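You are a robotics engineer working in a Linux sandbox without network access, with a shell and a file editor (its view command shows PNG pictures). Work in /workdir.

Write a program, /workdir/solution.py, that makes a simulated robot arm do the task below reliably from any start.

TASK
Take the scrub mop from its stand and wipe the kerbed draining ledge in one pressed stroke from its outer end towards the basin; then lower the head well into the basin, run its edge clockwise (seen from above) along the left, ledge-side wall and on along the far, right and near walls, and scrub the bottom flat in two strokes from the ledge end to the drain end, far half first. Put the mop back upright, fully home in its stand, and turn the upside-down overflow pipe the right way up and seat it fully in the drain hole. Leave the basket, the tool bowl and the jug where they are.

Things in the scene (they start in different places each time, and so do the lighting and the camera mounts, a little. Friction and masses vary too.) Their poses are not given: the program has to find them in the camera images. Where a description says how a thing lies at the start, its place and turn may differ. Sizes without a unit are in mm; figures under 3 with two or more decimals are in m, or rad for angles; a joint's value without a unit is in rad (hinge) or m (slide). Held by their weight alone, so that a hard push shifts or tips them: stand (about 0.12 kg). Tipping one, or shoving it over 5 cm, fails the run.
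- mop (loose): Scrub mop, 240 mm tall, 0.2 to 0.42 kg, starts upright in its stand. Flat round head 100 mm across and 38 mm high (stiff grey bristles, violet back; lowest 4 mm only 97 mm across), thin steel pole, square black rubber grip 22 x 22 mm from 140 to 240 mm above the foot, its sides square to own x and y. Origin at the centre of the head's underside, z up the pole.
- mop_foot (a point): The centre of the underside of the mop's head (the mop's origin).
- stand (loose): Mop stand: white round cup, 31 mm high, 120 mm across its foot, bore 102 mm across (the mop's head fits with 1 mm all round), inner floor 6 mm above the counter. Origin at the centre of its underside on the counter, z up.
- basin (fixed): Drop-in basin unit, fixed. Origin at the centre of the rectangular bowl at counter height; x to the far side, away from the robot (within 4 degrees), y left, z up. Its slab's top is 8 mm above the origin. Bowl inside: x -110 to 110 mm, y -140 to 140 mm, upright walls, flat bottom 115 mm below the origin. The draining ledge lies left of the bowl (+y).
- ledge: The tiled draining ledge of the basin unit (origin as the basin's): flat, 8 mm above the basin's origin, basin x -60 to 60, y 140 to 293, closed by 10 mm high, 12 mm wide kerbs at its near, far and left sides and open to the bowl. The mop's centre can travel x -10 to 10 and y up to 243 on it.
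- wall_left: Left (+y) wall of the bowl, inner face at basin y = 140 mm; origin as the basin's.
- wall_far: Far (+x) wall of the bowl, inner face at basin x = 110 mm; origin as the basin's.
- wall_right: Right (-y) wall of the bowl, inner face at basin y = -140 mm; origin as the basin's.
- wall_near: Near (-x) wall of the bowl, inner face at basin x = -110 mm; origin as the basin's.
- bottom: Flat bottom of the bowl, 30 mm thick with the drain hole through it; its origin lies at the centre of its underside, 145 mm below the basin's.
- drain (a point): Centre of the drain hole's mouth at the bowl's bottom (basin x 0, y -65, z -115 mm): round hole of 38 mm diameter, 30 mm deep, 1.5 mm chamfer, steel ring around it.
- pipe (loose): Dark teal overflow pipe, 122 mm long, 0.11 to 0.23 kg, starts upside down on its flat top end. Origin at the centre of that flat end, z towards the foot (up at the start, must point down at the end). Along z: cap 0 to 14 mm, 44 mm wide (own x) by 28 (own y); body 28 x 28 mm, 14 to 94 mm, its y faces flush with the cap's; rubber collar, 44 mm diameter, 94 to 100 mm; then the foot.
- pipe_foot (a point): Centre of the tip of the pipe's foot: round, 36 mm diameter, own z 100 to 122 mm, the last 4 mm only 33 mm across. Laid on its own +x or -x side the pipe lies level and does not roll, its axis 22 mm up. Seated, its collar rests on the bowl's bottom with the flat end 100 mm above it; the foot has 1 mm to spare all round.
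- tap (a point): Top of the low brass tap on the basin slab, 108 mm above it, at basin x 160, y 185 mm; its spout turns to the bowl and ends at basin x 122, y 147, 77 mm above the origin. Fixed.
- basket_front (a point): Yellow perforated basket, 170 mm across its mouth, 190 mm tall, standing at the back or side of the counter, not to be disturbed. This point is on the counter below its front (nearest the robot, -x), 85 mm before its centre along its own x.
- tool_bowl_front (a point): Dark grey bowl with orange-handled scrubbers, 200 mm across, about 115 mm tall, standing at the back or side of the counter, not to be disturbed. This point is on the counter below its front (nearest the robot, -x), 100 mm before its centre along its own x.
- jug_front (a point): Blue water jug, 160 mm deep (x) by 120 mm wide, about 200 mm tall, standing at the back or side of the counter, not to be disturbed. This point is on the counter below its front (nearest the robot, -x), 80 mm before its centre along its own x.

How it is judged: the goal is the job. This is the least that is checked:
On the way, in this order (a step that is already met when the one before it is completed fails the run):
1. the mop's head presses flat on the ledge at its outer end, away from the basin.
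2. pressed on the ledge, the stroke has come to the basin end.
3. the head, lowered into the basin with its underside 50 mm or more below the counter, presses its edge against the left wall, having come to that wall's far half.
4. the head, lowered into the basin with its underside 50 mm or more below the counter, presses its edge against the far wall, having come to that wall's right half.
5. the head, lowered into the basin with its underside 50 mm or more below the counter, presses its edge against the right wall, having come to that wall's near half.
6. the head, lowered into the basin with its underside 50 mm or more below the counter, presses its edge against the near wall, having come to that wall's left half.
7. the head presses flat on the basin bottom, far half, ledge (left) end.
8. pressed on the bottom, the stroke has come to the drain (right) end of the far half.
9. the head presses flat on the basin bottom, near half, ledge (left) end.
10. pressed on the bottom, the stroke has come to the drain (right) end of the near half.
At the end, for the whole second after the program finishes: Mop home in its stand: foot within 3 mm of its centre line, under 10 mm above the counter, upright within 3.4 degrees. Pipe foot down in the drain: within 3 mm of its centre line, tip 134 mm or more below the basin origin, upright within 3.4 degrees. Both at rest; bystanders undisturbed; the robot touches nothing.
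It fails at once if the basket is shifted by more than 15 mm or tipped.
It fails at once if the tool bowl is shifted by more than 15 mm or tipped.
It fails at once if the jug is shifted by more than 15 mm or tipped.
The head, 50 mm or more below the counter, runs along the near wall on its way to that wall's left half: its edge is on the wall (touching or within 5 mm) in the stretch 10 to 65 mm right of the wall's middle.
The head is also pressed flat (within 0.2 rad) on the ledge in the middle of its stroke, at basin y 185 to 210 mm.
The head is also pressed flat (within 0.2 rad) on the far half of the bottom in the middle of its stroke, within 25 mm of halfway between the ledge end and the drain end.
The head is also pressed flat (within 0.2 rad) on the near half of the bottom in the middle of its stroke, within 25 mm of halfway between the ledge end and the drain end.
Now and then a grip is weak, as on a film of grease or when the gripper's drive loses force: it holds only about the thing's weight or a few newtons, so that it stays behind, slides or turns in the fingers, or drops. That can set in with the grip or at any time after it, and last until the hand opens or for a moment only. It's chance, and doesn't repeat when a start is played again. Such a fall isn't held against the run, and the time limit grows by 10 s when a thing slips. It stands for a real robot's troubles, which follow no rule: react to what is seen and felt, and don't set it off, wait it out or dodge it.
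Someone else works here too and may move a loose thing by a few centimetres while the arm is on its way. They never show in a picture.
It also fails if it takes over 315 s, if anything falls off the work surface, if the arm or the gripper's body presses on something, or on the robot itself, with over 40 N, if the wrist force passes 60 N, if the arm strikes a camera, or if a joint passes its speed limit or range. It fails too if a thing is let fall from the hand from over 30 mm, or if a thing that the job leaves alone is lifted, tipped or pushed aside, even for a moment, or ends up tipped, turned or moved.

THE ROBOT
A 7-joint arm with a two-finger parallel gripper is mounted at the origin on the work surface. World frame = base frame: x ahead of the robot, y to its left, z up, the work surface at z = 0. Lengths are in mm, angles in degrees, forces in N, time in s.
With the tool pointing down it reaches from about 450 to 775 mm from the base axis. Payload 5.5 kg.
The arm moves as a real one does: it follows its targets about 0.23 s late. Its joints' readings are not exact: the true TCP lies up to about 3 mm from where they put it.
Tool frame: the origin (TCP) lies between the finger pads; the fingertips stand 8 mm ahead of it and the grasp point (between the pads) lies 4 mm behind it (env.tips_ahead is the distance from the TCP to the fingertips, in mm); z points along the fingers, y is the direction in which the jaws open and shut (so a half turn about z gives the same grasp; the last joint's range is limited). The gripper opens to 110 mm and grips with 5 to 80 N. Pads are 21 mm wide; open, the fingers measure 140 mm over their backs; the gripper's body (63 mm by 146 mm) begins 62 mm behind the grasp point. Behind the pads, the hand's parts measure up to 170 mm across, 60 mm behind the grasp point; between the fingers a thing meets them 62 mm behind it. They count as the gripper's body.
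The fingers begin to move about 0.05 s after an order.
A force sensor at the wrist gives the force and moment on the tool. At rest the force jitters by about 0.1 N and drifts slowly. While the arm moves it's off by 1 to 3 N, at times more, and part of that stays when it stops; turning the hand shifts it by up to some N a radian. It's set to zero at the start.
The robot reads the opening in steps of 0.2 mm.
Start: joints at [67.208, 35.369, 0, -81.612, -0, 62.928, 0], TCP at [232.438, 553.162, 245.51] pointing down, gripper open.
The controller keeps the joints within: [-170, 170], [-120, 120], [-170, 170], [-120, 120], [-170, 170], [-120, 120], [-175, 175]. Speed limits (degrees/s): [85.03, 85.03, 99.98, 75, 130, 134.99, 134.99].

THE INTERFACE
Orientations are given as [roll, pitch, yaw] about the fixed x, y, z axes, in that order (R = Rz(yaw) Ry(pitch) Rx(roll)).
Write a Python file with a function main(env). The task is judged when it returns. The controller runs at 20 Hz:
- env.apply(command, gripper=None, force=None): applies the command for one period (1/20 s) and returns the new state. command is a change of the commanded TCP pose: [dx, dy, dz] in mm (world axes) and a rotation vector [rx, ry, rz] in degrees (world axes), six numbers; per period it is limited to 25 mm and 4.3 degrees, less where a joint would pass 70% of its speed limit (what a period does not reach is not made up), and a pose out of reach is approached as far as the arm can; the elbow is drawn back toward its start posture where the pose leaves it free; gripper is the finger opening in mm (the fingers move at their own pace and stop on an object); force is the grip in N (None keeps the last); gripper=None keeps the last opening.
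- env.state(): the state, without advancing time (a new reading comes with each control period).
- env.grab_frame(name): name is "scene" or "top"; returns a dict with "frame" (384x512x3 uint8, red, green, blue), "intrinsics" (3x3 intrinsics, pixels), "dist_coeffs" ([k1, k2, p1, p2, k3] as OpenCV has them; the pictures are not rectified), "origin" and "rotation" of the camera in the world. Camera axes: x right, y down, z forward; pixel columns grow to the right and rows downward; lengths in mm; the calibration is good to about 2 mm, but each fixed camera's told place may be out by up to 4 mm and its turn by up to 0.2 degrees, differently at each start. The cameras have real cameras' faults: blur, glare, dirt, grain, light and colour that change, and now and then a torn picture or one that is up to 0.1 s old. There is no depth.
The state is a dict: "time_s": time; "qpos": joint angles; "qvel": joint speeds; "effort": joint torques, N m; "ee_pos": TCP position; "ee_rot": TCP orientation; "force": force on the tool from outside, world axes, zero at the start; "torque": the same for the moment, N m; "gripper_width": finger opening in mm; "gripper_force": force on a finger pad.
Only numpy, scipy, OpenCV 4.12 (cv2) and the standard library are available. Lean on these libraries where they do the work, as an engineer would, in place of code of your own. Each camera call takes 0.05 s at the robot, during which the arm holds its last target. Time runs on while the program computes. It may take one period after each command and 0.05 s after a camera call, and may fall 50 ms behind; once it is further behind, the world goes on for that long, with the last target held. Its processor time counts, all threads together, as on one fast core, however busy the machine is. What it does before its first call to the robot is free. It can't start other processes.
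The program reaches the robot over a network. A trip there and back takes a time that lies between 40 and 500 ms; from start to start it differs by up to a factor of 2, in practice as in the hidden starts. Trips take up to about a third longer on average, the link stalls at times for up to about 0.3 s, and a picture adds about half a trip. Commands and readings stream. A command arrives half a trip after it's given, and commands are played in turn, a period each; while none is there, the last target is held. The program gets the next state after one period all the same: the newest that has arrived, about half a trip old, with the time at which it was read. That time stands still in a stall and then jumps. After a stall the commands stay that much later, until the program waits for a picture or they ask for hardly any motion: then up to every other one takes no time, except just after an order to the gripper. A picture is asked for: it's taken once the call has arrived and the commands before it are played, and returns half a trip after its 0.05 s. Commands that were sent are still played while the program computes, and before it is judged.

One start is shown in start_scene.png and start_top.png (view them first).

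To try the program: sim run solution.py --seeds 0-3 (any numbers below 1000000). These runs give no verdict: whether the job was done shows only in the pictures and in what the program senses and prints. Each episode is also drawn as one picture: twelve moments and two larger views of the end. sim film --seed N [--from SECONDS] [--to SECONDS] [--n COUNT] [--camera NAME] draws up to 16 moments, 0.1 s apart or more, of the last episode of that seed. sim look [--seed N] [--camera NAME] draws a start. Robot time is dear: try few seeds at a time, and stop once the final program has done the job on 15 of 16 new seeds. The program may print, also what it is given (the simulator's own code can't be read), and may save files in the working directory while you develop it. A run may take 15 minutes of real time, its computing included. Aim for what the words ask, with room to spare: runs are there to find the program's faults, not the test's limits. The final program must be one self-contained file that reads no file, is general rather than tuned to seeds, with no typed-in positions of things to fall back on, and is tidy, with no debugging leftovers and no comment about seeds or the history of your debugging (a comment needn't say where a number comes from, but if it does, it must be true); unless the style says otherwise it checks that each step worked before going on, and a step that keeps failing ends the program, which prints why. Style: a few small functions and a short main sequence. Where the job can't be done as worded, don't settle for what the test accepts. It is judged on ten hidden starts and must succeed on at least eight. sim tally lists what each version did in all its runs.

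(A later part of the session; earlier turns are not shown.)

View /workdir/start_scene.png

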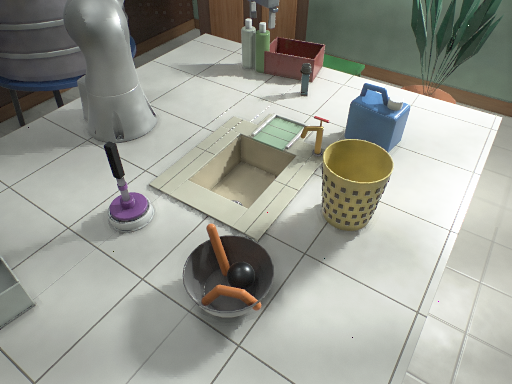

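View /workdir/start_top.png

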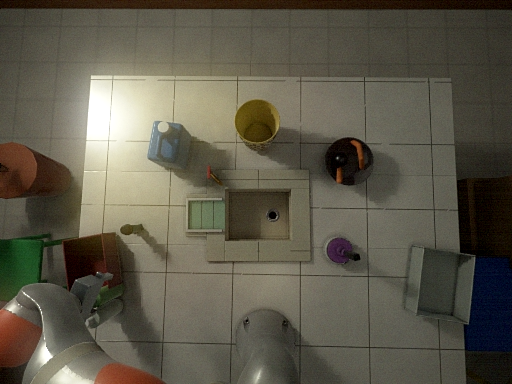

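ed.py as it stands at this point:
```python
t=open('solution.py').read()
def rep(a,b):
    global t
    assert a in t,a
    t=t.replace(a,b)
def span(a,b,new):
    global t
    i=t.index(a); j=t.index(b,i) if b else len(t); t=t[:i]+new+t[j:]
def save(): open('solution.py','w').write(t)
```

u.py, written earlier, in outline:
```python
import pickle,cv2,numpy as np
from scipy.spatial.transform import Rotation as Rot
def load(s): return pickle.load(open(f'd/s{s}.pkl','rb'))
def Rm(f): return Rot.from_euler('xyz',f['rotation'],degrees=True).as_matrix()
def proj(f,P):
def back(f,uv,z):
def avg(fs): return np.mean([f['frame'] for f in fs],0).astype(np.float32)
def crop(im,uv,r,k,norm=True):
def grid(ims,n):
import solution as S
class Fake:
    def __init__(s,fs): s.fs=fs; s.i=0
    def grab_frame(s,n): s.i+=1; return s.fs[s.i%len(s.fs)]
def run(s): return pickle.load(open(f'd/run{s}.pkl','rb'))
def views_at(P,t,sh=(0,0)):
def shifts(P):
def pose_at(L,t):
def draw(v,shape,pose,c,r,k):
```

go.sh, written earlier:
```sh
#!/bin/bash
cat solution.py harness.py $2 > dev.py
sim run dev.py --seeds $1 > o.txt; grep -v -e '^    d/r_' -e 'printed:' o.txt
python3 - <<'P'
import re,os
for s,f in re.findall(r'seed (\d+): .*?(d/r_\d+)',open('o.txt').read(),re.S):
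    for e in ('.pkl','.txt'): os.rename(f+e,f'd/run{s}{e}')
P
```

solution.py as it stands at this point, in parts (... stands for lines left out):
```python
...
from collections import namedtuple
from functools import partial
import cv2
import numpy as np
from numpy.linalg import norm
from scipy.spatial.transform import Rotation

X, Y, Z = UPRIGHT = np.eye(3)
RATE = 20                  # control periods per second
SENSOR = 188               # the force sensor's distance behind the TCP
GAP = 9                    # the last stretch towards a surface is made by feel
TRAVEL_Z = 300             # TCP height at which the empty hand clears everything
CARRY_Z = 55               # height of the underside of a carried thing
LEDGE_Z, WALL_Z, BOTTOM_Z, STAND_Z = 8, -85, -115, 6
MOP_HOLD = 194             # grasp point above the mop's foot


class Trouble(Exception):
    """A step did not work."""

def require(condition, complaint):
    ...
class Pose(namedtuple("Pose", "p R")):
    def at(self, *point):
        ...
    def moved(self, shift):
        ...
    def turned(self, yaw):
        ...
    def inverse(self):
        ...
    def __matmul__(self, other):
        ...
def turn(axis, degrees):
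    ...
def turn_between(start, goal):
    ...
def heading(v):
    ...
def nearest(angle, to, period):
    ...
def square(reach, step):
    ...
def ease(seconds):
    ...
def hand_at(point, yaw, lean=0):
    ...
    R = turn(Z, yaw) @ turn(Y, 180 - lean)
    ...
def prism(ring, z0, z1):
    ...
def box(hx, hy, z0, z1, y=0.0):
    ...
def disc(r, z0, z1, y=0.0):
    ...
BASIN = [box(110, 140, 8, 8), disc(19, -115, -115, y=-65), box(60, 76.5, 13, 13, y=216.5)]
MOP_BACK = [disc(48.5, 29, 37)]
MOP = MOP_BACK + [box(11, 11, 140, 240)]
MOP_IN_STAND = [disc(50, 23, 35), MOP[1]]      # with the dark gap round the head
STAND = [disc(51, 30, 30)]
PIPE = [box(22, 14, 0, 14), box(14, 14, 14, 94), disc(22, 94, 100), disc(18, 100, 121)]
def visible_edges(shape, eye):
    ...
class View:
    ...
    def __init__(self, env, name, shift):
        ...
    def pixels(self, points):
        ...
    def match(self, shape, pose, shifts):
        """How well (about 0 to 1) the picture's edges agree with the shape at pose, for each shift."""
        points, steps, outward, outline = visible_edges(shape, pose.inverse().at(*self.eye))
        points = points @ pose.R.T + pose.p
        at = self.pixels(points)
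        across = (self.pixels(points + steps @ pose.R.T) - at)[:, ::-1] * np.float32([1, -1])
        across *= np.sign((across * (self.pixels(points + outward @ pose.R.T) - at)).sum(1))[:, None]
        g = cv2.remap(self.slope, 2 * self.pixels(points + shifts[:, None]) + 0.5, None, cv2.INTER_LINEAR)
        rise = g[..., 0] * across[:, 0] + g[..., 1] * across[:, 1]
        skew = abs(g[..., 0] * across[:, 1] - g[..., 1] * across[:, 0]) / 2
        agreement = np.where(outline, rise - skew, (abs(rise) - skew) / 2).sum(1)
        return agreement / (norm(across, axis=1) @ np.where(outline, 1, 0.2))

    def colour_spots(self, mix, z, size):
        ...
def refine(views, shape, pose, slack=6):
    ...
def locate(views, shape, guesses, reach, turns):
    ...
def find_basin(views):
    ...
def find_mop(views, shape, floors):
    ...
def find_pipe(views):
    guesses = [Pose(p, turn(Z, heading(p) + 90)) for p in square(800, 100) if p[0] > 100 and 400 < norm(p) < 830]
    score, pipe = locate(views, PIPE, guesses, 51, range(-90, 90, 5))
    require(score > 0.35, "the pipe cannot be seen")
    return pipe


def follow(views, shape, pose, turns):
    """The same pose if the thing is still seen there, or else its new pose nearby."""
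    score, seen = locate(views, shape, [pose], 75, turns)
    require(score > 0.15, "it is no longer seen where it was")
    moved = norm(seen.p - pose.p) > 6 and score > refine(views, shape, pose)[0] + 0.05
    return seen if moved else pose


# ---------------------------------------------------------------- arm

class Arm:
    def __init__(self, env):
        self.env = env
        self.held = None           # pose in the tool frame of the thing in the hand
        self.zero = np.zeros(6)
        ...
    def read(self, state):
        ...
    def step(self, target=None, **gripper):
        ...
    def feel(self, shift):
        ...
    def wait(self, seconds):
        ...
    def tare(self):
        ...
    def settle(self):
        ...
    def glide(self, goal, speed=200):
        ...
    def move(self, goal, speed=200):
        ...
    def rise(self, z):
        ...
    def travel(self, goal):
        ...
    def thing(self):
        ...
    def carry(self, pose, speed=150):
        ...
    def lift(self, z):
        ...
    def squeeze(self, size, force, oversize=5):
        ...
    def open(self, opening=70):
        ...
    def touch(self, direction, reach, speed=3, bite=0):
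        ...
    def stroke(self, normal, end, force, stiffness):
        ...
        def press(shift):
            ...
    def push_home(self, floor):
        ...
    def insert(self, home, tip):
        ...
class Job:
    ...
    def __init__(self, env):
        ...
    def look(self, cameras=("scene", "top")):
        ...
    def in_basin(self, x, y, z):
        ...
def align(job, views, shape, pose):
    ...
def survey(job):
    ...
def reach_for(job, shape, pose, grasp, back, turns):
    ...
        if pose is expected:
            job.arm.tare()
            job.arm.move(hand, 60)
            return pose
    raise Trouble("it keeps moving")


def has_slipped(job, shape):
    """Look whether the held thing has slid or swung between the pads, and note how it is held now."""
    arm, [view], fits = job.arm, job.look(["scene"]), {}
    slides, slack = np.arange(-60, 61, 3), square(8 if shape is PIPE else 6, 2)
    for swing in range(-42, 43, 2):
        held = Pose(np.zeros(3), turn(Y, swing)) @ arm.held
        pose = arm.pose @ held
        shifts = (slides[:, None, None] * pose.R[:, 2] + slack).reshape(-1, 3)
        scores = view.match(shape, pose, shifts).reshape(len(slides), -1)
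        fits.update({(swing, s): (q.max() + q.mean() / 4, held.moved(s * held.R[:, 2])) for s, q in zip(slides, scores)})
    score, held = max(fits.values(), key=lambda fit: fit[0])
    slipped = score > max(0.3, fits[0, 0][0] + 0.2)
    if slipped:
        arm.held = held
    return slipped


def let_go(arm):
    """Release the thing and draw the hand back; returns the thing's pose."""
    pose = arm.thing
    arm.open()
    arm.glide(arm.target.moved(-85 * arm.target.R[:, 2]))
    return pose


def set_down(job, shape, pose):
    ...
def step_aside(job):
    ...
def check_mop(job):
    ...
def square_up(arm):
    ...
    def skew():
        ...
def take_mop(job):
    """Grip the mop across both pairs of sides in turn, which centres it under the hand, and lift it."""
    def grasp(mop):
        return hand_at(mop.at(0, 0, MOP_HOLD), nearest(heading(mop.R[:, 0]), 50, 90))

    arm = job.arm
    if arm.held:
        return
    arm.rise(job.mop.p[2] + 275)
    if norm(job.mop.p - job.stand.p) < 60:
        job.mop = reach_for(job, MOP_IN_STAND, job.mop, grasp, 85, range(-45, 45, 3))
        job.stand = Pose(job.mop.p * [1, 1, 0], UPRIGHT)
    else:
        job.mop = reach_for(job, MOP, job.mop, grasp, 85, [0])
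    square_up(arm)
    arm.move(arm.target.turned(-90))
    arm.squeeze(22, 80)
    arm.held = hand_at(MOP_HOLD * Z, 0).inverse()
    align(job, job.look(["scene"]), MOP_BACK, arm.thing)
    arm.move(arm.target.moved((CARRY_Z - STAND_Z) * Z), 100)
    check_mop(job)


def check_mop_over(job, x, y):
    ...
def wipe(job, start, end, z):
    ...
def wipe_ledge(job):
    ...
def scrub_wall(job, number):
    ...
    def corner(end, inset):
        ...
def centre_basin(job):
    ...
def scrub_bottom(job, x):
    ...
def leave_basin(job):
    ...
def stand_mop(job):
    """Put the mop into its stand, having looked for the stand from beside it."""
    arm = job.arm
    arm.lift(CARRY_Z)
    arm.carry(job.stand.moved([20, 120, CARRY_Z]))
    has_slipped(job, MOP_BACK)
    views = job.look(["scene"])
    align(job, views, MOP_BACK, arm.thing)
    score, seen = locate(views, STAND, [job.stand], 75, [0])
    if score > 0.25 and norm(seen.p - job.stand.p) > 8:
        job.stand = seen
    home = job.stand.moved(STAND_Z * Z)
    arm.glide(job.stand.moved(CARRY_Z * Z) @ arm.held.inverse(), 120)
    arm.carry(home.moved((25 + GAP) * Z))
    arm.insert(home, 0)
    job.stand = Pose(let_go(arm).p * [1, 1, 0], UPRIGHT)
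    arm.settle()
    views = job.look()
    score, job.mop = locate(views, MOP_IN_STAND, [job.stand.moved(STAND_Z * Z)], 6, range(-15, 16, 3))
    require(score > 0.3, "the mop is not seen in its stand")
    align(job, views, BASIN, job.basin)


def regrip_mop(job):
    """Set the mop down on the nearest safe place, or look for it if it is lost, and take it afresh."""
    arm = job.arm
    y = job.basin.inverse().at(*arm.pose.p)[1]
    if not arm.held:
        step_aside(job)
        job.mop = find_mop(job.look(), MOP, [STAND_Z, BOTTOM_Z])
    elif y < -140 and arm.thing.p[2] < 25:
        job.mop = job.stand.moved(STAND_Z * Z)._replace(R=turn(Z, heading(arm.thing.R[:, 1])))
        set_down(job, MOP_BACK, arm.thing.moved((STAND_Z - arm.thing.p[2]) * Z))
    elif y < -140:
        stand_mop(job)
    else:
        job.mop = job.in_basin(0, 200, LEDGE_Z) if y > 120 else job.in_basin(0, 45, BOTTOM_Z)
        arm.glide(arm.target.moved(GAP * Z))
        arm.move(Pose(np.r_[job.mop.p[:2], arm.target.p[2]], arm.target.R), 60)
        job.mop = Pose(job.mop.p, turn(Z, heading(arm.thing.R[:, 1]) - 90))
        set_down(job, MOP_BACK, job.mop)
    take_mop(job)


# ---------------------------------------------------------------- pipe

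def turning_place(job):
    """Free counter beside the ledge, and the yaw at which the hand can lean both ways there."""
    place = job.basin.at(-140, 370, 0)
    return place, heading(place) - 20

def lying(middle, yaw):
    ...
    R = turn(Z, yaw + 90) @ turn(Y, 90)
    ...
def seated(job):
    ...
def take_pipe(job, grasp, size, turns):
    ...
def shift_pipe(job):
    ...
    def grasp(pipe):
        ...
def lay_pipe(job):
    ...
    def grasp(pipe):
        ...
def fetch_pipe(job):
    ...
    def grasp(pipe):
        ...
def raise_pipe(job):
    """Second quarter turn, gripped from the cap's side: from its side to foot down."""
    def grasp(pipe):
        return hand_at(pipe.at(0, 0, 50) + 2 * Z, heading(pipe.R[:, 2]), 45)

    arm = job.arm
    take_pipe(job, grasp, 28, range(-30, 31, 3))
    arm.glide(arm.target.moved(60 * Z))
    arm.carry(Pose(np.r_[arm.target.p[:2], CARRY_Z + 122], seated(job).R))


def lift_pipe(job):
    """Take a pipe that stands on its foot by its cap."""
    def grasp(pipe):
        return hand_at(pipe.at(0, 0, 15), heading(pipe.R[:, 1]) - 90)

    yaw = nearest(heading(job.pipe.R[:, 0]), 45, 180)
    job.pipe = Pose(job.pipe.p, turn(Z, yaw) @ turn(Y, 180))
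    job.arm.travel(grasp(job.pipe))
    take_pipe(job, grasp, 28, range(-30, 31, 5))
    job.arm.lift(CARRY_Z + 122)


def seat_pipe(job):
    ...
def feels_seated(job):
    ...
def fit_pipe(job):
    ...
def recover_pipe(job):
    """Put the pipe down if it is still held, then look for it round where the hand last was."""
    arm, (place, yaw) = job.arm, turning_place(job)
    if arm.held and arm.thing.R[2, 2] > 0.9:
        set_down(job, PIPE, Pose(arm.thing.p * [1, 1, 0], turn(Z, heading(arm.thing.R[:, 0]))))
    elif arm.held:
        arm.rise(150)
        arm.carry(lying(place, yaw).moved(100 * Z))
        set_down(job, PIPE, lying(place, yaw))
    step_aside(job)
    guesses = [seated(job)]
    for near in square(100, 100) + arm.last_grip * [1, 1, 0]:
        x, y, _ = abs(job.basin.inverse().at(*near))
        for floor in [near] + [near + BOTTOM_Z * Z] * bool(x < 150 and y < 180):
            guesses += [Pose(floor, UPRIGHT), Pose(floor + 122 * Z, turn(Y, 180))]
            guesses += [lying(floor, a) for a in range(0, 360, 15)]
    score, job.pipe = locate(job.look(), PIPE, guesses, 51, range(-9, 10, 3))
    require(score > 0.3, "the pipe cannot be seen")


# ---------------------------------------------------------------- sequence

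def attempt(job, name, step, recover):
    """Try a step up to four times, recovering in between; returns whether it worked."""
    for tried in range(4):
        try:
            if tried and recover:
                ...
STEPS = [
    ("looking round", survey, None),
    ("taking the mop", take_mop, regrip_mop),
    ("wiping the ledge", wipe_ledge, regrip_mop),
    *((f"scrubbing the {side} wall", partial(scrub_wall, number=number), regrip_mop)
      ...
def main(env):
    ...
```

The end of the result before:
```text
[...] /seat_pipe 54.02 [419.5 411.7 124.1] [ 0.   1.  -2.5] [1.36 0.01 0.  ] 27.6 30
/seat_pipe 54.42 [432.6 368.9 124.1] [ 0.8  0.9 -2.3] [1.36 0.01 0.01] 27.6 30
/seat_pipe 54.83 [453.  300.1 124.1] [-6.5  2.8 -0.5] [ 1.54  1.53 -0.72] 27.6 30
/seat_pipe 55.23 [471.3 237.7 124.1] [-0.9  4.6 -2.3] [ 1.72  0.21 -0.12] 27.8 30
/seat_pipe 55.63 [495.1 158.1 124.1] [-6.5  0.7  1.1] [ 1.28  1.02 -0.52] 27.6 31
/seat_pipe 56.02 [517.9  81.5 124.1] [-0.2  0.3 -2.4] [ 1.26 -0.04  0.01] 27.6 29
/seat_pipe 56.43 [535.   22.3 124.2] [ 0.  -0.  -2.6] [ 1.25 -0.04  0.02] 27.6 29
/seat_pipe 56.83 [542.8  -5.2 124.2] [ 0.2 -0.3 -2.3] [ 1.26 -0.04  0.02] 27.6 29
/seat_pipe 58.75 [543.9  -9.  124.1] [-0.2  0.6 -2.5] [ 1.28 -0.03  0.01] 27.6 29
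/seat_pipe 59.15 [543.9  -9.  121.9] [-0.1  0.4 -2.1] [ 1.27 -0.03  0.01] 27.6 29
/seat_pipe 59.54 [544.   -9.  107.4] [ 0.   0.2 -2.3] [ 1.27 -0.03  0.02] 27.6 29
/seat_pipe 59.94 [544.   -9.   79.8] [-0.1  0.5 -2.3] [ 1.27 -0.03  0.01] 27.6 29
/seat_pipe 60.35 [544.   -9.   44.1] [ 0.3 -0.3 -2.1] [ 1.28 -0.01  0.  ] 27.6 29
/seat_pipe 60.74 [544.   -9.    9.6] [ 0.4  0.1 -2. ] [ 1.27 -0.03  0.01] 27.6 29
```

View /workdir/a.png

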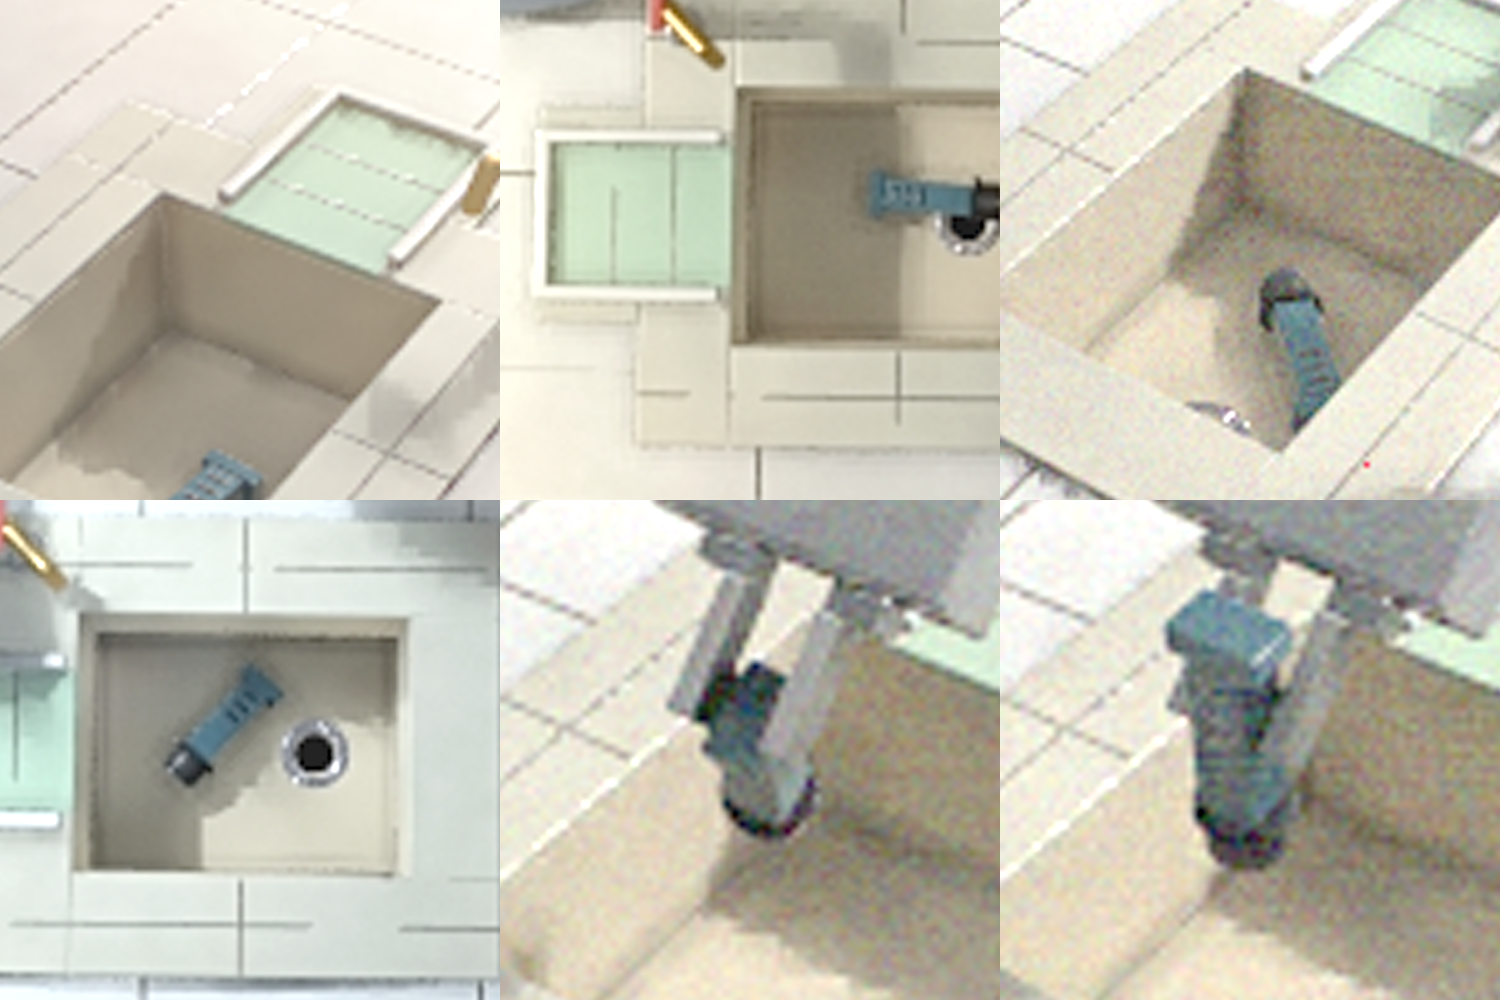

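```bash
cd /workdir; python3 - <<'E'
from ed import *
rep("CARRY_Z + 122","PIPE_CARRY_Z")
rep("CARRY_Z = 55               # height of the underside of a carried thing\n","CARRY_Z = 55               # height of the carried mop's foot\nPIPE_CARRY_Z = 195         # height of the flat end of the pipe carried foot down\n")
rep("range(-42, 43, 2)","range(-60, 61, 2)")
rep("""        skew = abs(""","""        if shape is MOP_BACK:        # glare can make it lighter than its surroundings
            rise = np.maximum(rise, -0.7 * rise)
        skew = abs(""")
span("def follow(","# ---------------------------------------------------------------- arm",'''def follow(views, shape, pose, turns):
    """The thing's new pose if it is clearly seen to have moved, or else the same pose."""
    score, seen = locate(views, shape, [pose], 75, turns)
    moved = norm(seen.p - pose.p) > 6 and score > max(0.18, refine(views, shape, pose)[0] + 0.05)
    return seen if moved else pose


''')
span("    guesses = [seated(job)]","# ---------------------------------------------------------------- sequence",'''    views, bottom = job.look(), [job.basin.at(x, y, BOTTOM_Z) for x in (-45, 45) for y in (-80, 0, 80)]
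    for reach in 100, 250:
        guesses = [seated(job)]
        for floor in [*bottom, *square(reach, 100) + arm.last_grip * [1, 1, 0]]:
            guesses += [Pose(floor, UPRIGHT), Pose(floor + 122 * Z, turn(Y, 180))]
            guesses += [lying(floor, a) for a in range(0, 360, 15)]
        score, job.pipe = locate(views, PIPE, guesses, 51, range(-9, 10, 3))
        if abs(job.pipe.R[2, 2]) > 0.5:
            score, job.pipe = locate(views, PIPE, [job.pipe], 6, range(-90, 90, 5))
        if score > 0.32:
            return
    raise Trouble("the pipe cannot be seen")


''')
save()
E
python3 - <<'E'
from u import *
class A: pass
for s in (6,7,8,12):
  L,P=run(s); b,sh=shifts(P); o=[]
  for i,(t,n,f) in enumerate(P):
    if n=='scene' and 18<t<112 and P[i+1][1]=='scene':
        v=S.View(Fake([f]),'',sh[0]); h=S.hand_at(194*S.Z,0).inverse(); j=A(); j.arm=A(); j.look=lambda c:[v]; r=[]
        for d in (0,0,0),(0,0,14),(20,0,0):
            j.arm.pose=pose_at(L,t).moved(np.array(d)); j.arm.held=h; S.has_slipped(j,S.MOP_BACK); r.append(round(np.linalg.norm((j.arm.pose@j.arm.held).p-(pose_at(L,t)@h).p)))
        o.append('%.2f%s'%(S.refine([v],S.MOP_BACK,pose_at(L,t)@h,9)[0],r))
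  print(s,*o)
E
cp inj.py inj2.py; cat >> inj2.py <<'E'
STEPS[:]=STEPS[:4]+STEPS[8:9]+STEPS[10:12]
D={'do':dict(gripper=26),'for':.6}
PLAN={K(7):[dict(D,when=lambda s,p:s.tag=='/wipe_ledge' and p[1]>-20)],
      K(8):[dict(do=dict(force=5),when=lambda s,p:s.tag=='/wipe_ledge' and p[1]>-200), dict(do=dict(force=5),when=lambda s,p:s.tag=='/stroke')],
      K(9):[{'do':dict(gripper=23),'for':.07,'when':lambda s,p:s.tag=='/take_mop' and p[2]>215},dict(D,when=lambda s,p:s.tag=='/stand_mop' and p[1]<-270)]}
E
./go.sh 7-9 inj2.py; for s in 7 8 9; do echo == $s; sed -n '/inject/,$p' d/run$s.txt | grep -v qmax; done
```

```text
6 0.44[0, 9, 10] 0.50[0, 9, 18] 0.38[0, 7, 188] 0.27[161, 172, 160] 0.38[0, 14, 4] 0.32[0, 14, 211] 0.41[0, 14, 7] 0.41[0, 4, 8] 0.41[0, 22, 21]
7 0.53[0, 14, 12] 0.61[0, 9, 12] 0.46[0, 1, 180] 0.54[0, 1, 5] 0.44[0, 1, 20] 0.58[0, 1, 7] 0.45[0, 1, 20] 0.57[0, 9, 10] 0.58[0, 2, 10]
8 0.50[0, 29, 11] 0.58[0, 9, 11] 0.48[0, 7, 7] 0.64[0, 4, 2] 0.56[0, 4, 8] 0.54[0, 4, 1] 0.49[0, 4, 10] 0.58[0, 1, 7] 0.58[0, 1, 7]
12 0.52[0, 7, 11] 0.64[0, 9, 39] 0.57[0, 7, 7] 0.58[0, 7, 7] 0.50[0, 7, 182] 0.59[0, 4, 5] 0.58[0, 4, 5] 0.63[0, 4, 5] 0.59[0, 7, 1]
seed 7: ran (91.18 s, 7.08 s of it while the program computed)
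  peaks (forces smoothed over 0.04 s; joint_speed as a share of its limit): {'wrist_N': 21.47, 'joint_speed': 0.53}
    Done.
seed 8: ran (115.67 s, 8.9 s of it while the program computed)
  peaks (forces smoothed over 0.04 s; joint_speed as a share of its limit): {'wrist_N': 17.67, 'joint_speed': 0.49}
    44 s, scrubbing the left wall: no surface was felt
    Done.
seed 9: ran (87.88 s, 7.08 s of it while the program computed)
  peaks (forces smoothed over 0.04 s; joint_speed as a share of its limit): {'wrist_N': 11.72, 'joint_speed': 0.53}
    Done.
seed 7 drawn, picture: /workdir/pics/film_47_7.png
seed 8 drawn, picture: /workdir/pics/film_47_8.png
seed 9 drawn, picture: /workdir/pics/film_47_9.png
3 run
== 7
== 8
!! 28.1 inject
35.5 stroke F min 1.4 mean 9.1 max 13.4 peak 13.4 place -7.9 len 90 twist -0
37.5 has_slipped False ['0.64 [ 0. -3.  0.]'] [479.3 135.6  27.2]
!! 44 s, scrubbing the left wall: no surface was felt
46.0 has_slipped False ['0.39 [ 0.  -1.5  0. ]'] [522.1 110.  -76.1]
55.4 locate ['MOP'] 0.25 [0.49, 0.0] [ 521.2  108.9 -115. ] yaw 2.0 d [-1. -1.  0.]
59.8 squeeze w 21.7 F [ 0.3 -0.1 -2. ] peak 2.7
63.9 squeeze w 21.5 F [-0.7  0.9  0.1] peak 1.1
63.9 locate ['MOP_BACK'] 0.56 [0.56] [ 520.3  108.9 -115. ] yaw 2.0 d [-2. -1.  0.]
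65.6 has_slipped False ['0.43 [-1.5 -3.   0. ]'] [522.1 109.9 -66.2]
67.9 has_slipped False ['0.47 [0. 0. 0.]'] [479.3 135.4 -66.1]
75.5 stroke F min 5.4 mean 6.0 max 6.6 peak 6.9 place 139.8 len 109 twist -3
77.2 has_slipped False ['0.52 [0. 0. 0.]'] [521.2 139.9 -85.1]
88.2 stroke F min 7.3 mean 11.6 max 13.2 peak 14.9 place 115.0 len 169 twist -2
90.3 has_slipped False ['0.43 [ 0.  -1.5  0. ]'] [513.2  84.4 -95.4]
95.7 has_slipped False ['0.59 [0.  1.5 0. ]'] [ 465.4 -161.9   54.9]
95.7 locate ['MOP_BACK'] 0.59 [0.59] [ 465.4 -160.9   54.9] yaw 0.0 d [0. 1. 0.]
95.7 locate ['STAND'] 0.49 [0.49] [ 444.5 -278.1    0. ] yaw 0.0 d [-1.  4.  0.]
111.1 push_home thing [ 445.2 -282.2    6.3] moved [ -0.3  -0.1 -33.6] W [   0.5   -0.3    8.7   53.3 -165.9   18.3] peak 18.0
113.4 locate ['MOP_IN_STAND'] 0.54 [0.62, 0.46] [ 445.4 -280.3    6. ] yaw -15.0 d [0.2 1.8 0. ]
113.4 locate ['BASIN'] 0.53 [0.53] [522.8  66.    0. ] yaw 2.0 d [-1.  1.  0.]
113.4 locate ['BASIN'] 0.54 [0.54] [523.8  65.    0. ] yaw 2.0 d [0. 0. 0.]
!! Done.
== 9
```

```bash
cd /workdir; python3 - <<'E'
from ed import *
rep("""        if shape is MOP_BACK:        # glare can make it lighter than its surroundings
            rise = np.maximum(rise, -0.7 * rise)
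""","")
span("def has_slipped(","def let_go(",'''def has_slipped(job, shape):
    """Look whether the held thing has slid or swung between the pads, and note how it is held now."""
    arm, [view], fits = job.arm, job.look(["scene"]), []
    slides, slack = np.arange(-60, 46, 3), square(4, 2)
    for swing in range(-60, 61, 3) if shape is PIPE else range(-30, 31):
        held = Pose(np.zeros(3), turn(Y, swing)) @ arm.held
        pose = arm.pose @ held
        shifts = (slides[:, None, None] * pose.R[:, 2] + slack).reshape(-1, 3)
        scores = (view.match(shape, pose, shifts).reshape(len(slides), -1) - 0.01 * norm(slack, axis=1)).max(1)
        fits.append((scores.max(), held.moved(slides[scores.argmax()] * held.R[:, 2])))
    score, held = max(fits, key=lambda fit: fit[0])
    slipped = score > max(0.33, refine([view], shape, arm.thing, 6)[0] + 0.13)
    if slipped:
        arm.held = held
    return slipped


''')
save()
E
python3 - <<'E'
from u import *
class A: pass
for s in (6,10,11,12):
  L,P=run(s); b,sh=shifts(P); o=[]; first=True
  for i,(t,n,f) in enumerate(P):
    if n=='scene' and 18<t<112 and P[i+1][1]=='scene':
        v=S.View(Fake([f]),'',sh[0]); h=S.hand_at(194*S.Z,0).inverse(); j=A(); j.arm=A(); j.look=lambda c:[v]; r=[]; T=pose_at(L,t)
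        if first: sh[0]=sh[0]+(T@h).p-S.locate([v],S.MOP_BACK,[T@h],15,[0])[1].p; first=False; continue
        for d,a in (0,0),(9,0),(14,0),(0,5),(20,-10):
            j.arm.pose=T; j.arm.held=S.Pose(np.zeros(3),S.turn(S.Y,a))@h.moved(d*h.R[:,2]); S.has_slipped(j,S.MOP_BACK); r.append(round(np.linalg.norm((T@j.arm.held).p-(T@h).p)))
        o.append('%.2f%s'%(S.refine([v],S.MOP_BACK,T@h,9)[0],r))
  print(s,*o)
E
cp inj.py inj2.py; cat >> inj2.py <<'E'
STEPS[:]=STEPS[:3]+STEPS[11:12]
D={'do':dict(gripper=30),'for':.6}
PLAN={K(7):[dict(D,when=lambda s,p:s.tag=='' and p[1]>-20)],
      K(9):[{'do':dict(gripper=23),'for':.07,'when':lambda s,p:p[2]>215},dict(D,when=lambda s,p:'stroke' in s.t0 and p[1]<-270)],
      K(11):[{'do':dict(gripper=22.3),'for':.03,'when':lambda s,p:p[1]>200}]}
E
./go.sh 7,9,11 inj2.py; for s in 7 9 11; do echo == $s; sed -n '/inject/,$p' d/run$s.txt | grep -v qmax; done
```

```text
seed 7: ran (39.93 s, 5.18 s of it while the program computed)
  peaks (forces smoothed over 0.04 s; joint_speed as a share of its limit): {'wrist_N': 4.03, 'joint_speed': 0.53}
    28 s, wiping the ledge: it slipped out of the hand
    33 s, wiping the ledge: no upright mop can be seen
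    35 s, wiping the ledge: no upright mop can be seen
    37 s, wiping the ledge: no upright mop can be seen
    Stopped: wiping the ledge keeps failing.
seed 9: ran (163.32 s, 5.03 s of it while the program computed)
  peaks (forces smoothed over 0.04 s; joint_speed as a share of its limit): {'wrist_N': 22.44, 'joint_speed': 0.53}
    68 s, putting the mop back: it does not go into its hole
    99 s, putting the mop back: it does not go into its hole
    131 s, putting the mop back: it does not go into its hole
    162 s, putting the mop back: it does not go into its hole
    Stopped: putting the mop back keeps failing.
seed 11: ran (58.65 s, 4.25 s of it while the program computed)
  peaks (forces smoothed over 0.04 s; joint_speed as a share of its limit): {'wrist_N': 18.82, 'joint_speed': 0.5}
    Done.
seed 7 drawn, picture: /workdir/pics/film_50_7.png
seed 9 drawn, picture: /workdir/pics/film_50_9.png
seed 11 drawn, picture: /workdir/pics/film_50_11.png
3 run
== 7
!! 27.5 inject
!! 28 s, wiping the ledge: it slipped out of the hand
33.0 locate ['MOP'] 0.20 [0.17, 0.24] [ 518.4   73.9 -115. ] yaw 39.0 axis [0. 0. 1.]
!! 33 s, wiping the ledge: no upright mop can be seen
35.1 locate ['MOP'] 0.21 [0.17, 0.25] [ 517.   74. -115.] yaw -36.0 axis [0. 0. 1.]
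!! 35 s, wiping the ledge: no upright mop can be seen
37.1 locate ['MOP'] 0.21 [0.17, 0.24] [ 517.    74.6 -115. ] yaw -33.0 axis [0. 0. 1.]
!! 37 s, wiping the ledge: no upright mop can be seen
!! Stopped: wiping the ledge keeps failing.
== 9
!! 20.0 inject
20.8 has_slipped False ['0.61 [ 1.5 -1.5  0. ]'] [ 370.3 -402.5   54.8]
26.7 has_slipped False ['0.67 [0. 0. 0.]'] [542.4 267.7  54.9]
35.1 stroke F min 3.4 mean 8.3 max 11.8 peak 11.8 place -7.4 len 90 twist -19
!! 40.0 inject
40.6 has_slipped True ['0.63 [-1.5  0.   0. ]'] [ 394.5 -282.3   10. ]
40.6 locate ['MOP_BACK'] 0.63 [0.63] [ 393.5 -282.3   10. ] yaw 0.0 d [-1.  0.  0.]
40.6 locate ['STAND'] 0.59 [0.59] [ 373.3 -402.5    0. ] yaw 0.0 d [3. 0. 0.]
45.1 push_home thing [ 370.6 -402.8   40.4] moved [ 0.  -0.  -0.1] W [ -0.6   0.4   4.9 116.2 146.1  -0.4] peak 22.7
48.6 push_home thing [ 372.5 -403.4   39.9] moved [ 0.5 -0.  -2.8] W [   1.6    1.2   10.6  245.8 -222.5  -12.7] peak 9.1
52.1 push_home thing [ 375.5 -401.9   39.9] moved [ 0.5 -0.  -2.7] W [   1.7    1.1   10.5  248.9 -232.9  -17. ] peak 9.7
55.6 push_home thing [ 378.5 -400.4   40. ] moved [ 0.5  0.  -2.6] W [   1.7    1.1   10.4  227.5 -226.3  -11. ] peak 8.2
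59.2 push_home thing [ 381.4 -398.9   39.9] moved [ 0.5  0.  -2.7] W [   1.8    1.3   10.7  238.5 -232.9  -12.9] peak 9.8
62.7 push_home thing [ 384.2 -397.1   39.9] moved [ 0.5 -0.  -2.6] W [   2.     1.2   10.5  243.5 -214.4  -11.3] peak 8.9
66.3 push_home thing [ 387.4 -395.9   39.9] moved [ 0.6  0.  -2.6] W [   1.8    1.1   10.4  231.1 -227.5  -10.1] peak 9.5
!! 68 s, putting the mop back: it does not go into its hole
70.4 has_slipped False ['0.57 [ 1.5 -1.5  0. ]'] [ 390.3 -282.6   54.9]
70.4 locate ['MOP_BACK'] 0.57 [0.57] [ 391.3 -283.6   54.9] yaw -0.0 d [ 1. -1.  0.]
70.4 locate ['STAND'] 0.61 [0.61] [ 366.3 -466.5    0. ] yaw 0.0 d [ -4. -64.   0.]
75.7 push_home thing [ 366.9 -466.7   39.3] moved [ 0.4 -0.1 -0.7] W [   1.7    0.8    9.2  150.2 -234.5  -13.1] peak 8.0
79.1 push_home thing [ 368.5 -465.9   39. ] moved [ 0.3 -0.1 -2.8] W [   1.4    0.6    7.4   75.6 -165.2    0.4] peak 5.0
82.5 push_home thing [ 371.5 -464.5   39.2] moved [ 0.5 -0.2 -2.4] W [   2.    -0.5    9.4  -53.7 -280.3   -4.7] peak 7.3
86.1 push_home thing [ 374.6 -465.4   38.8] moved [ 0.4 -0.3 -3. ] W [   1.4   -1.1    9.1 -206.  -203.2    5.9] peak 6.9
89.7 push_home thing [ 376.9 -467.3   38.5] moved [ 0.1 -0.3 -2.9] W [  -0.5   -0.9   10.6 -166.7  193.7    6.4] peak 8.5
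93.3 push_home thing [ 376.  -470.2   38.3] moved [-0.2 -0.3 -2.8] W [ -1.6  -0.3  10.4 -56.4 450.4   3.2] peak 9.0
98.2 push_home thing [ 373.3 -471.9   34. ] moved [-0.1 -0.4 -6.9] W [  -0.9   -1.5    9.8 -273.6  297.9   39.1] peak 8.1
!! 99 s, putting the mop back: it does not go into its hole
102.1 has_slipped False ['0.61 [0. 0. 0.]'] [ 386.2 -346.6   54.9]
102.1 locate ['MOP_BACK'] 0.63 [0.63] [ 386.2 -345.6   54.9] yaw -0.0 d [0. 1. 0.]
102.1 locate ['STAND'] 0.61 [0.61] [ 365.3 -467.5    0. ] yaw 0.0 d [-1. -1.  0.]
106.9 push_home thing [ 367.  -466.7   39.3] moved [ 0.5 -0.1 -0.6] W [   1.6    1.     9.2  158.  -236.9   -9.2] peak 8.4
110.3 push_home thing [ 368.5 -465.8   39. ] moved [ 0.3 -0.  -2.8] W [   1.1    0.6    7.6   73.4 -170.5  -13.1] peak 5.0
113.8 push_home thing [ 371.6 -464.6   39.2] moved [ 0.6 -0.2 -2.4] W [   2.    -0.5    9.   -57.2 -275.3   -0.5] peak 6.8
117.4 push_home thing [ 374.7 -465.3   38.8] moved [ 0.4 -0.3 -3. ] W [   1.5   -1.2    9.2 -201.5 -204.3   -1.7] peak 7.1
121.0 push_home thing [ 376.9 -467.3   38.5] moved [ 0.1 -0.3 -2.9] W [  -0.5   -0.9   10.3 -157.3  175.1   12.2] peak 8.1
124.6 push_home thing [ 376.2 -470.1   38.4] moved [-0.2 -0.2 -2.7] W [ -1.7   0.    9.6  13.3 441.8  -0.6] peak 7.8
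129.7 push_home thing [ 373.4 -470.4   34.5] moved [ 0.3 -0.4 -6.4] W [   1.1   -1.5    8.3 -256.4 -141.4    2.7] peak 6.1
!! 131 s, putting the mop back: it does not go into its hole
133.5 has_slipped False ['0.61 [0. 0. 0.]'] [ 386.3 -346.6   54.9]
133.5 locate ['MOP_BACK'] 0.63 [0.63] [ 386.3 -346.6   54.9] yaw -0.0 d [0. 0. 0.]
133.5 locate ['STAND'] 0.61 [0.61] [ 365.3 -467.5    0. ] yaw 0.0 d [-1. -1.  0.]
138.2 push_home thing [ 367.  -466.7   39.5] moved [ 0.5 -0.1 -0.5] W [   1.8    0.7    9.4  151.1 -277.5  -12.7] peak 8.4
141.7 push_home thing [ 368.8 -466.2   39. ] moved [ 0.3 -0.1 -3. ] W [   1.4    0.4    7.8   86.9 -171.5   -8.6] peak 5.2
145.2 push_home thing [ 372.  -465.8   39.1] moved [ 0.4 -0.3 -2.5] W [   1.9   -0.8    9.2 -116.1 -266.1   -4.3] peak 7.3
148.9 push_home thing [ 374.8 -467.4   38.6] moved [ 0.4 -0.4 -3. ] W [   1.3   -1.4    8.6 -231.4 -144.     9.1] peak 6.5
152.5 push_home thing [ 376.8 -469.    38.5] moved [-0.1 -0.2 -2.7] W [ -1.7   0.2  10.5  45.5 444.    4.8] peak 8.3
156.0 push_home thing [ 375.  -469.2   38.3] moved [ 0.1 -0.4 -2.8] W [  -0.5   -1.3   10.  -233.1  197.7   16.4] peak 8.1
160.7 push_home thing [ 374.3 -472.1   34.2] moved [-0.2 -0.2 -6.6] W [ -1.7  -0.4   9.3 -57.  421.8 -19.5] peak 7.2
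!! 162 s, putting the mop back: it does not go into its hole
!! Stopped: putting the mop back keeps failing.
== 11
!! 25.1 inject
26.4 has_slipped False ['0.63 [ 1.5 -7.5  0. ]'] [519.9 274.7  54.9]
34.2 stroke F min 5.0 mean 10.5 max 13.8 peak 13.8 place -9.7 len 90 twist 17
39.4 has_slipped False ['0.61 [ 1.5 -1.5  0. ]'] [ 409.3 -264.7   54.9]
39.4 locate ['MOP_BACK'] 0.63 [0.63] [ 410.3 -266.7   54.9] yaw -0.0 d [ 1. -2.  0.]
39.4 locate ['STAND'] 0.68 [0.68] [ 389.3 -381.9    0. ] yaw 0.0 d [0. 3. 0.]
54.2 push_home thing [ 389.2 -384.7    7.8] moved [ -0.2   0.2 -32.2] W [   0.3   -0.3    7.8 -121.8  -84.2   -0.4] peak 19.5
56.4 locate ['MOP_IN_STAND'] 0.57 [0.64, 0.49] [ 387.3 -382.9    6. ] yaw -12.0 d [-1.9  1.9  0. ]
56.4 locate ['BASIN'] 0.56 [0.56] [511.6  41.1   0. ] yaw -3.0 d [4. 1. 0.]
56.4 locate ['BASIN'] 0.44 [0.44] [507.6  40.1   0. ] yaw -3.0 d [0. 0. 0.]
!! Done.
Traceback (most recent call last):
  File "<stdin>", line 10, in <module>
  File "/workdir/solution.py", line 484, in has_slipped
    slipped = score > max(0.33, refine([view], shape, arm.thing, 6)[0] + 0.13)
                                                      ^^^^^^^^^
AttributeError: 'A' object has no attribute 'thing'
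```

```bash
cd /workdir; python3 - <<'E'
from ed import *
rep("""    align(job, job.look(["scene"]), MOP_BACK, arm.thing)
    arm.move(arm.target.moved((CARRY_Z - STAND_Z) * Z), 100)
    check_mop(job)
""","""    rest = arm.thing
    align(job, job.look(["scene"]), MOP_BACK, rest)
    arm.lift(rest.p[2] + CARRY_Z - STAND_Z)
    if has_slipped(job, MOP_BACK):
        arm.carry(rest.moved(np.clip(arm.thing.p[2] - rest.p[2], GAP, 25 + GAP) * Z))
        arm.insert(rest, 0)
        let_go(arm)
        raise Trouble("the mop slipped as it was lifted")
""")
rep("""    arm.carry(job.stand.moved([20, 120, CARRY_Z]))
    has_slipped(job, MOP_BACK)
""","""    arm.carry(job.stand.moved([25, 135, CARRY_Z]))
    check_mop(job)
""")
span("def regrip_mop(","# ---------------------------------------------------------------- pipe",'''def regrip_mop(job):
    """Set the mop down on the ledge or in the bowl, or look for it if it is not held, and take it afresh."""
    arm = job.arm
    if arm.held:
        y = job.basin.inverse().at(*arm.pose.p)[1]
        place = job.basin.at(0, 200, LEDGE_Z) if y > 120 else job.basin.at(0, 45, BOTTOM_Z)
        arm.lift(WALL_Z + GAP if arm.thing.p[2] < -20 else CARRY_Z)
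        arm.move(Pose(np.r_[place[:2], arm.target.p[2]], arm.target.R), 100)
        job.mop = Pose(place, turn(Z, heading(arm.thing.R[:, 1]) - 90))
        set_down(job, MOP_BACK, job.mop)
    else:
        step_aside(job)
        job.mop = find_mop(job.look(), MOP, [STAND_Z, BOTTOM_Z])
    take_mop(job)


''')
save()
E
python3 - <<'E'
from u import *
class A:
    thing=property(lambda s:s.pose@s.held)
for s in (6,10,12):
  L,P=run(s); b,sh=shifts(P); o=[]; first=True
  for i,(t,n,f) in enumerate(P):
    if n=='scene' and 18<t<112 and P[i+1][1]=='scene':
        v=S.View(Fake([f]),'',sh[0]); h=S.hand_at(194*S.Z,0).inverse(); j=A(); j.arm=A(); j.look=lambda c:[v]; r=[]; T=pose_at(L,t)
        if first: sh[0]=sh[0]+(T@h).p-S.locate([v],S.MOP_BACK,[T@h],15,[0])[1].p; first=False; continue
        for d,a in (0,0),(9,0),(14,0),(0,5),(20,-10):
            j.arm.pose=T; j.arm.held=S.Pose(np.zeros(3),S.turn(S.Y,a))@h.moved(d*h.R[:,2]); S.has_slipped(j,S.MOP_BACK); r.append(round(np.linalg.norm((T@j.arm.held).p-(T@h).p)))
        o.append('%.2f%s'%(S.refine([v],S.MOP_BACK,T@h,9)[0],r))
  print(s,*o)
E
```

View /workdir/pics/film_50_7.png

```text
6 0.50[0, 3, 1, 3, 1] 0.34[0, 3, 3, 3, 3] 0.18[0, 9, 14, 17, 37] 0.02[0, 9, 14, 17, 37] 0.03[0, 9, 14, 17, 37] 0.03[0, 9, 14, 17, 37] 0.41[0, 9, 1, 0, 1] 0.40[0, 9, 1, 0, 1]
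10 0.59[0, 7, 4, 7, 4] 0.45[0, 3, 4, 3, 4] 0.65[0, 3, 4, 3, 4] 0.48[0, 3, 4, 3, 4] 0.55[0, 3, 1, 3, 1] 0.53[0, 3, 1, 3, 1] 0.64[0, 3, 4, 3, 4] 0.64[0, 3, 4, 3, 4]
12 0.64[0, 3, 1, 3, 1] 0.57[0, 6, 8, 6, 8] 0.58[0, 7, 8, 7, 8] 0.51[0, 6, 7, 6, 7] 0.59[0, 6, 8, 6, 8] 0.58[0, 6, 7, 6, 7] 0.63[0, 7, 4, 7, 4] 0.60[0, 7, 4, 7, 4]
```

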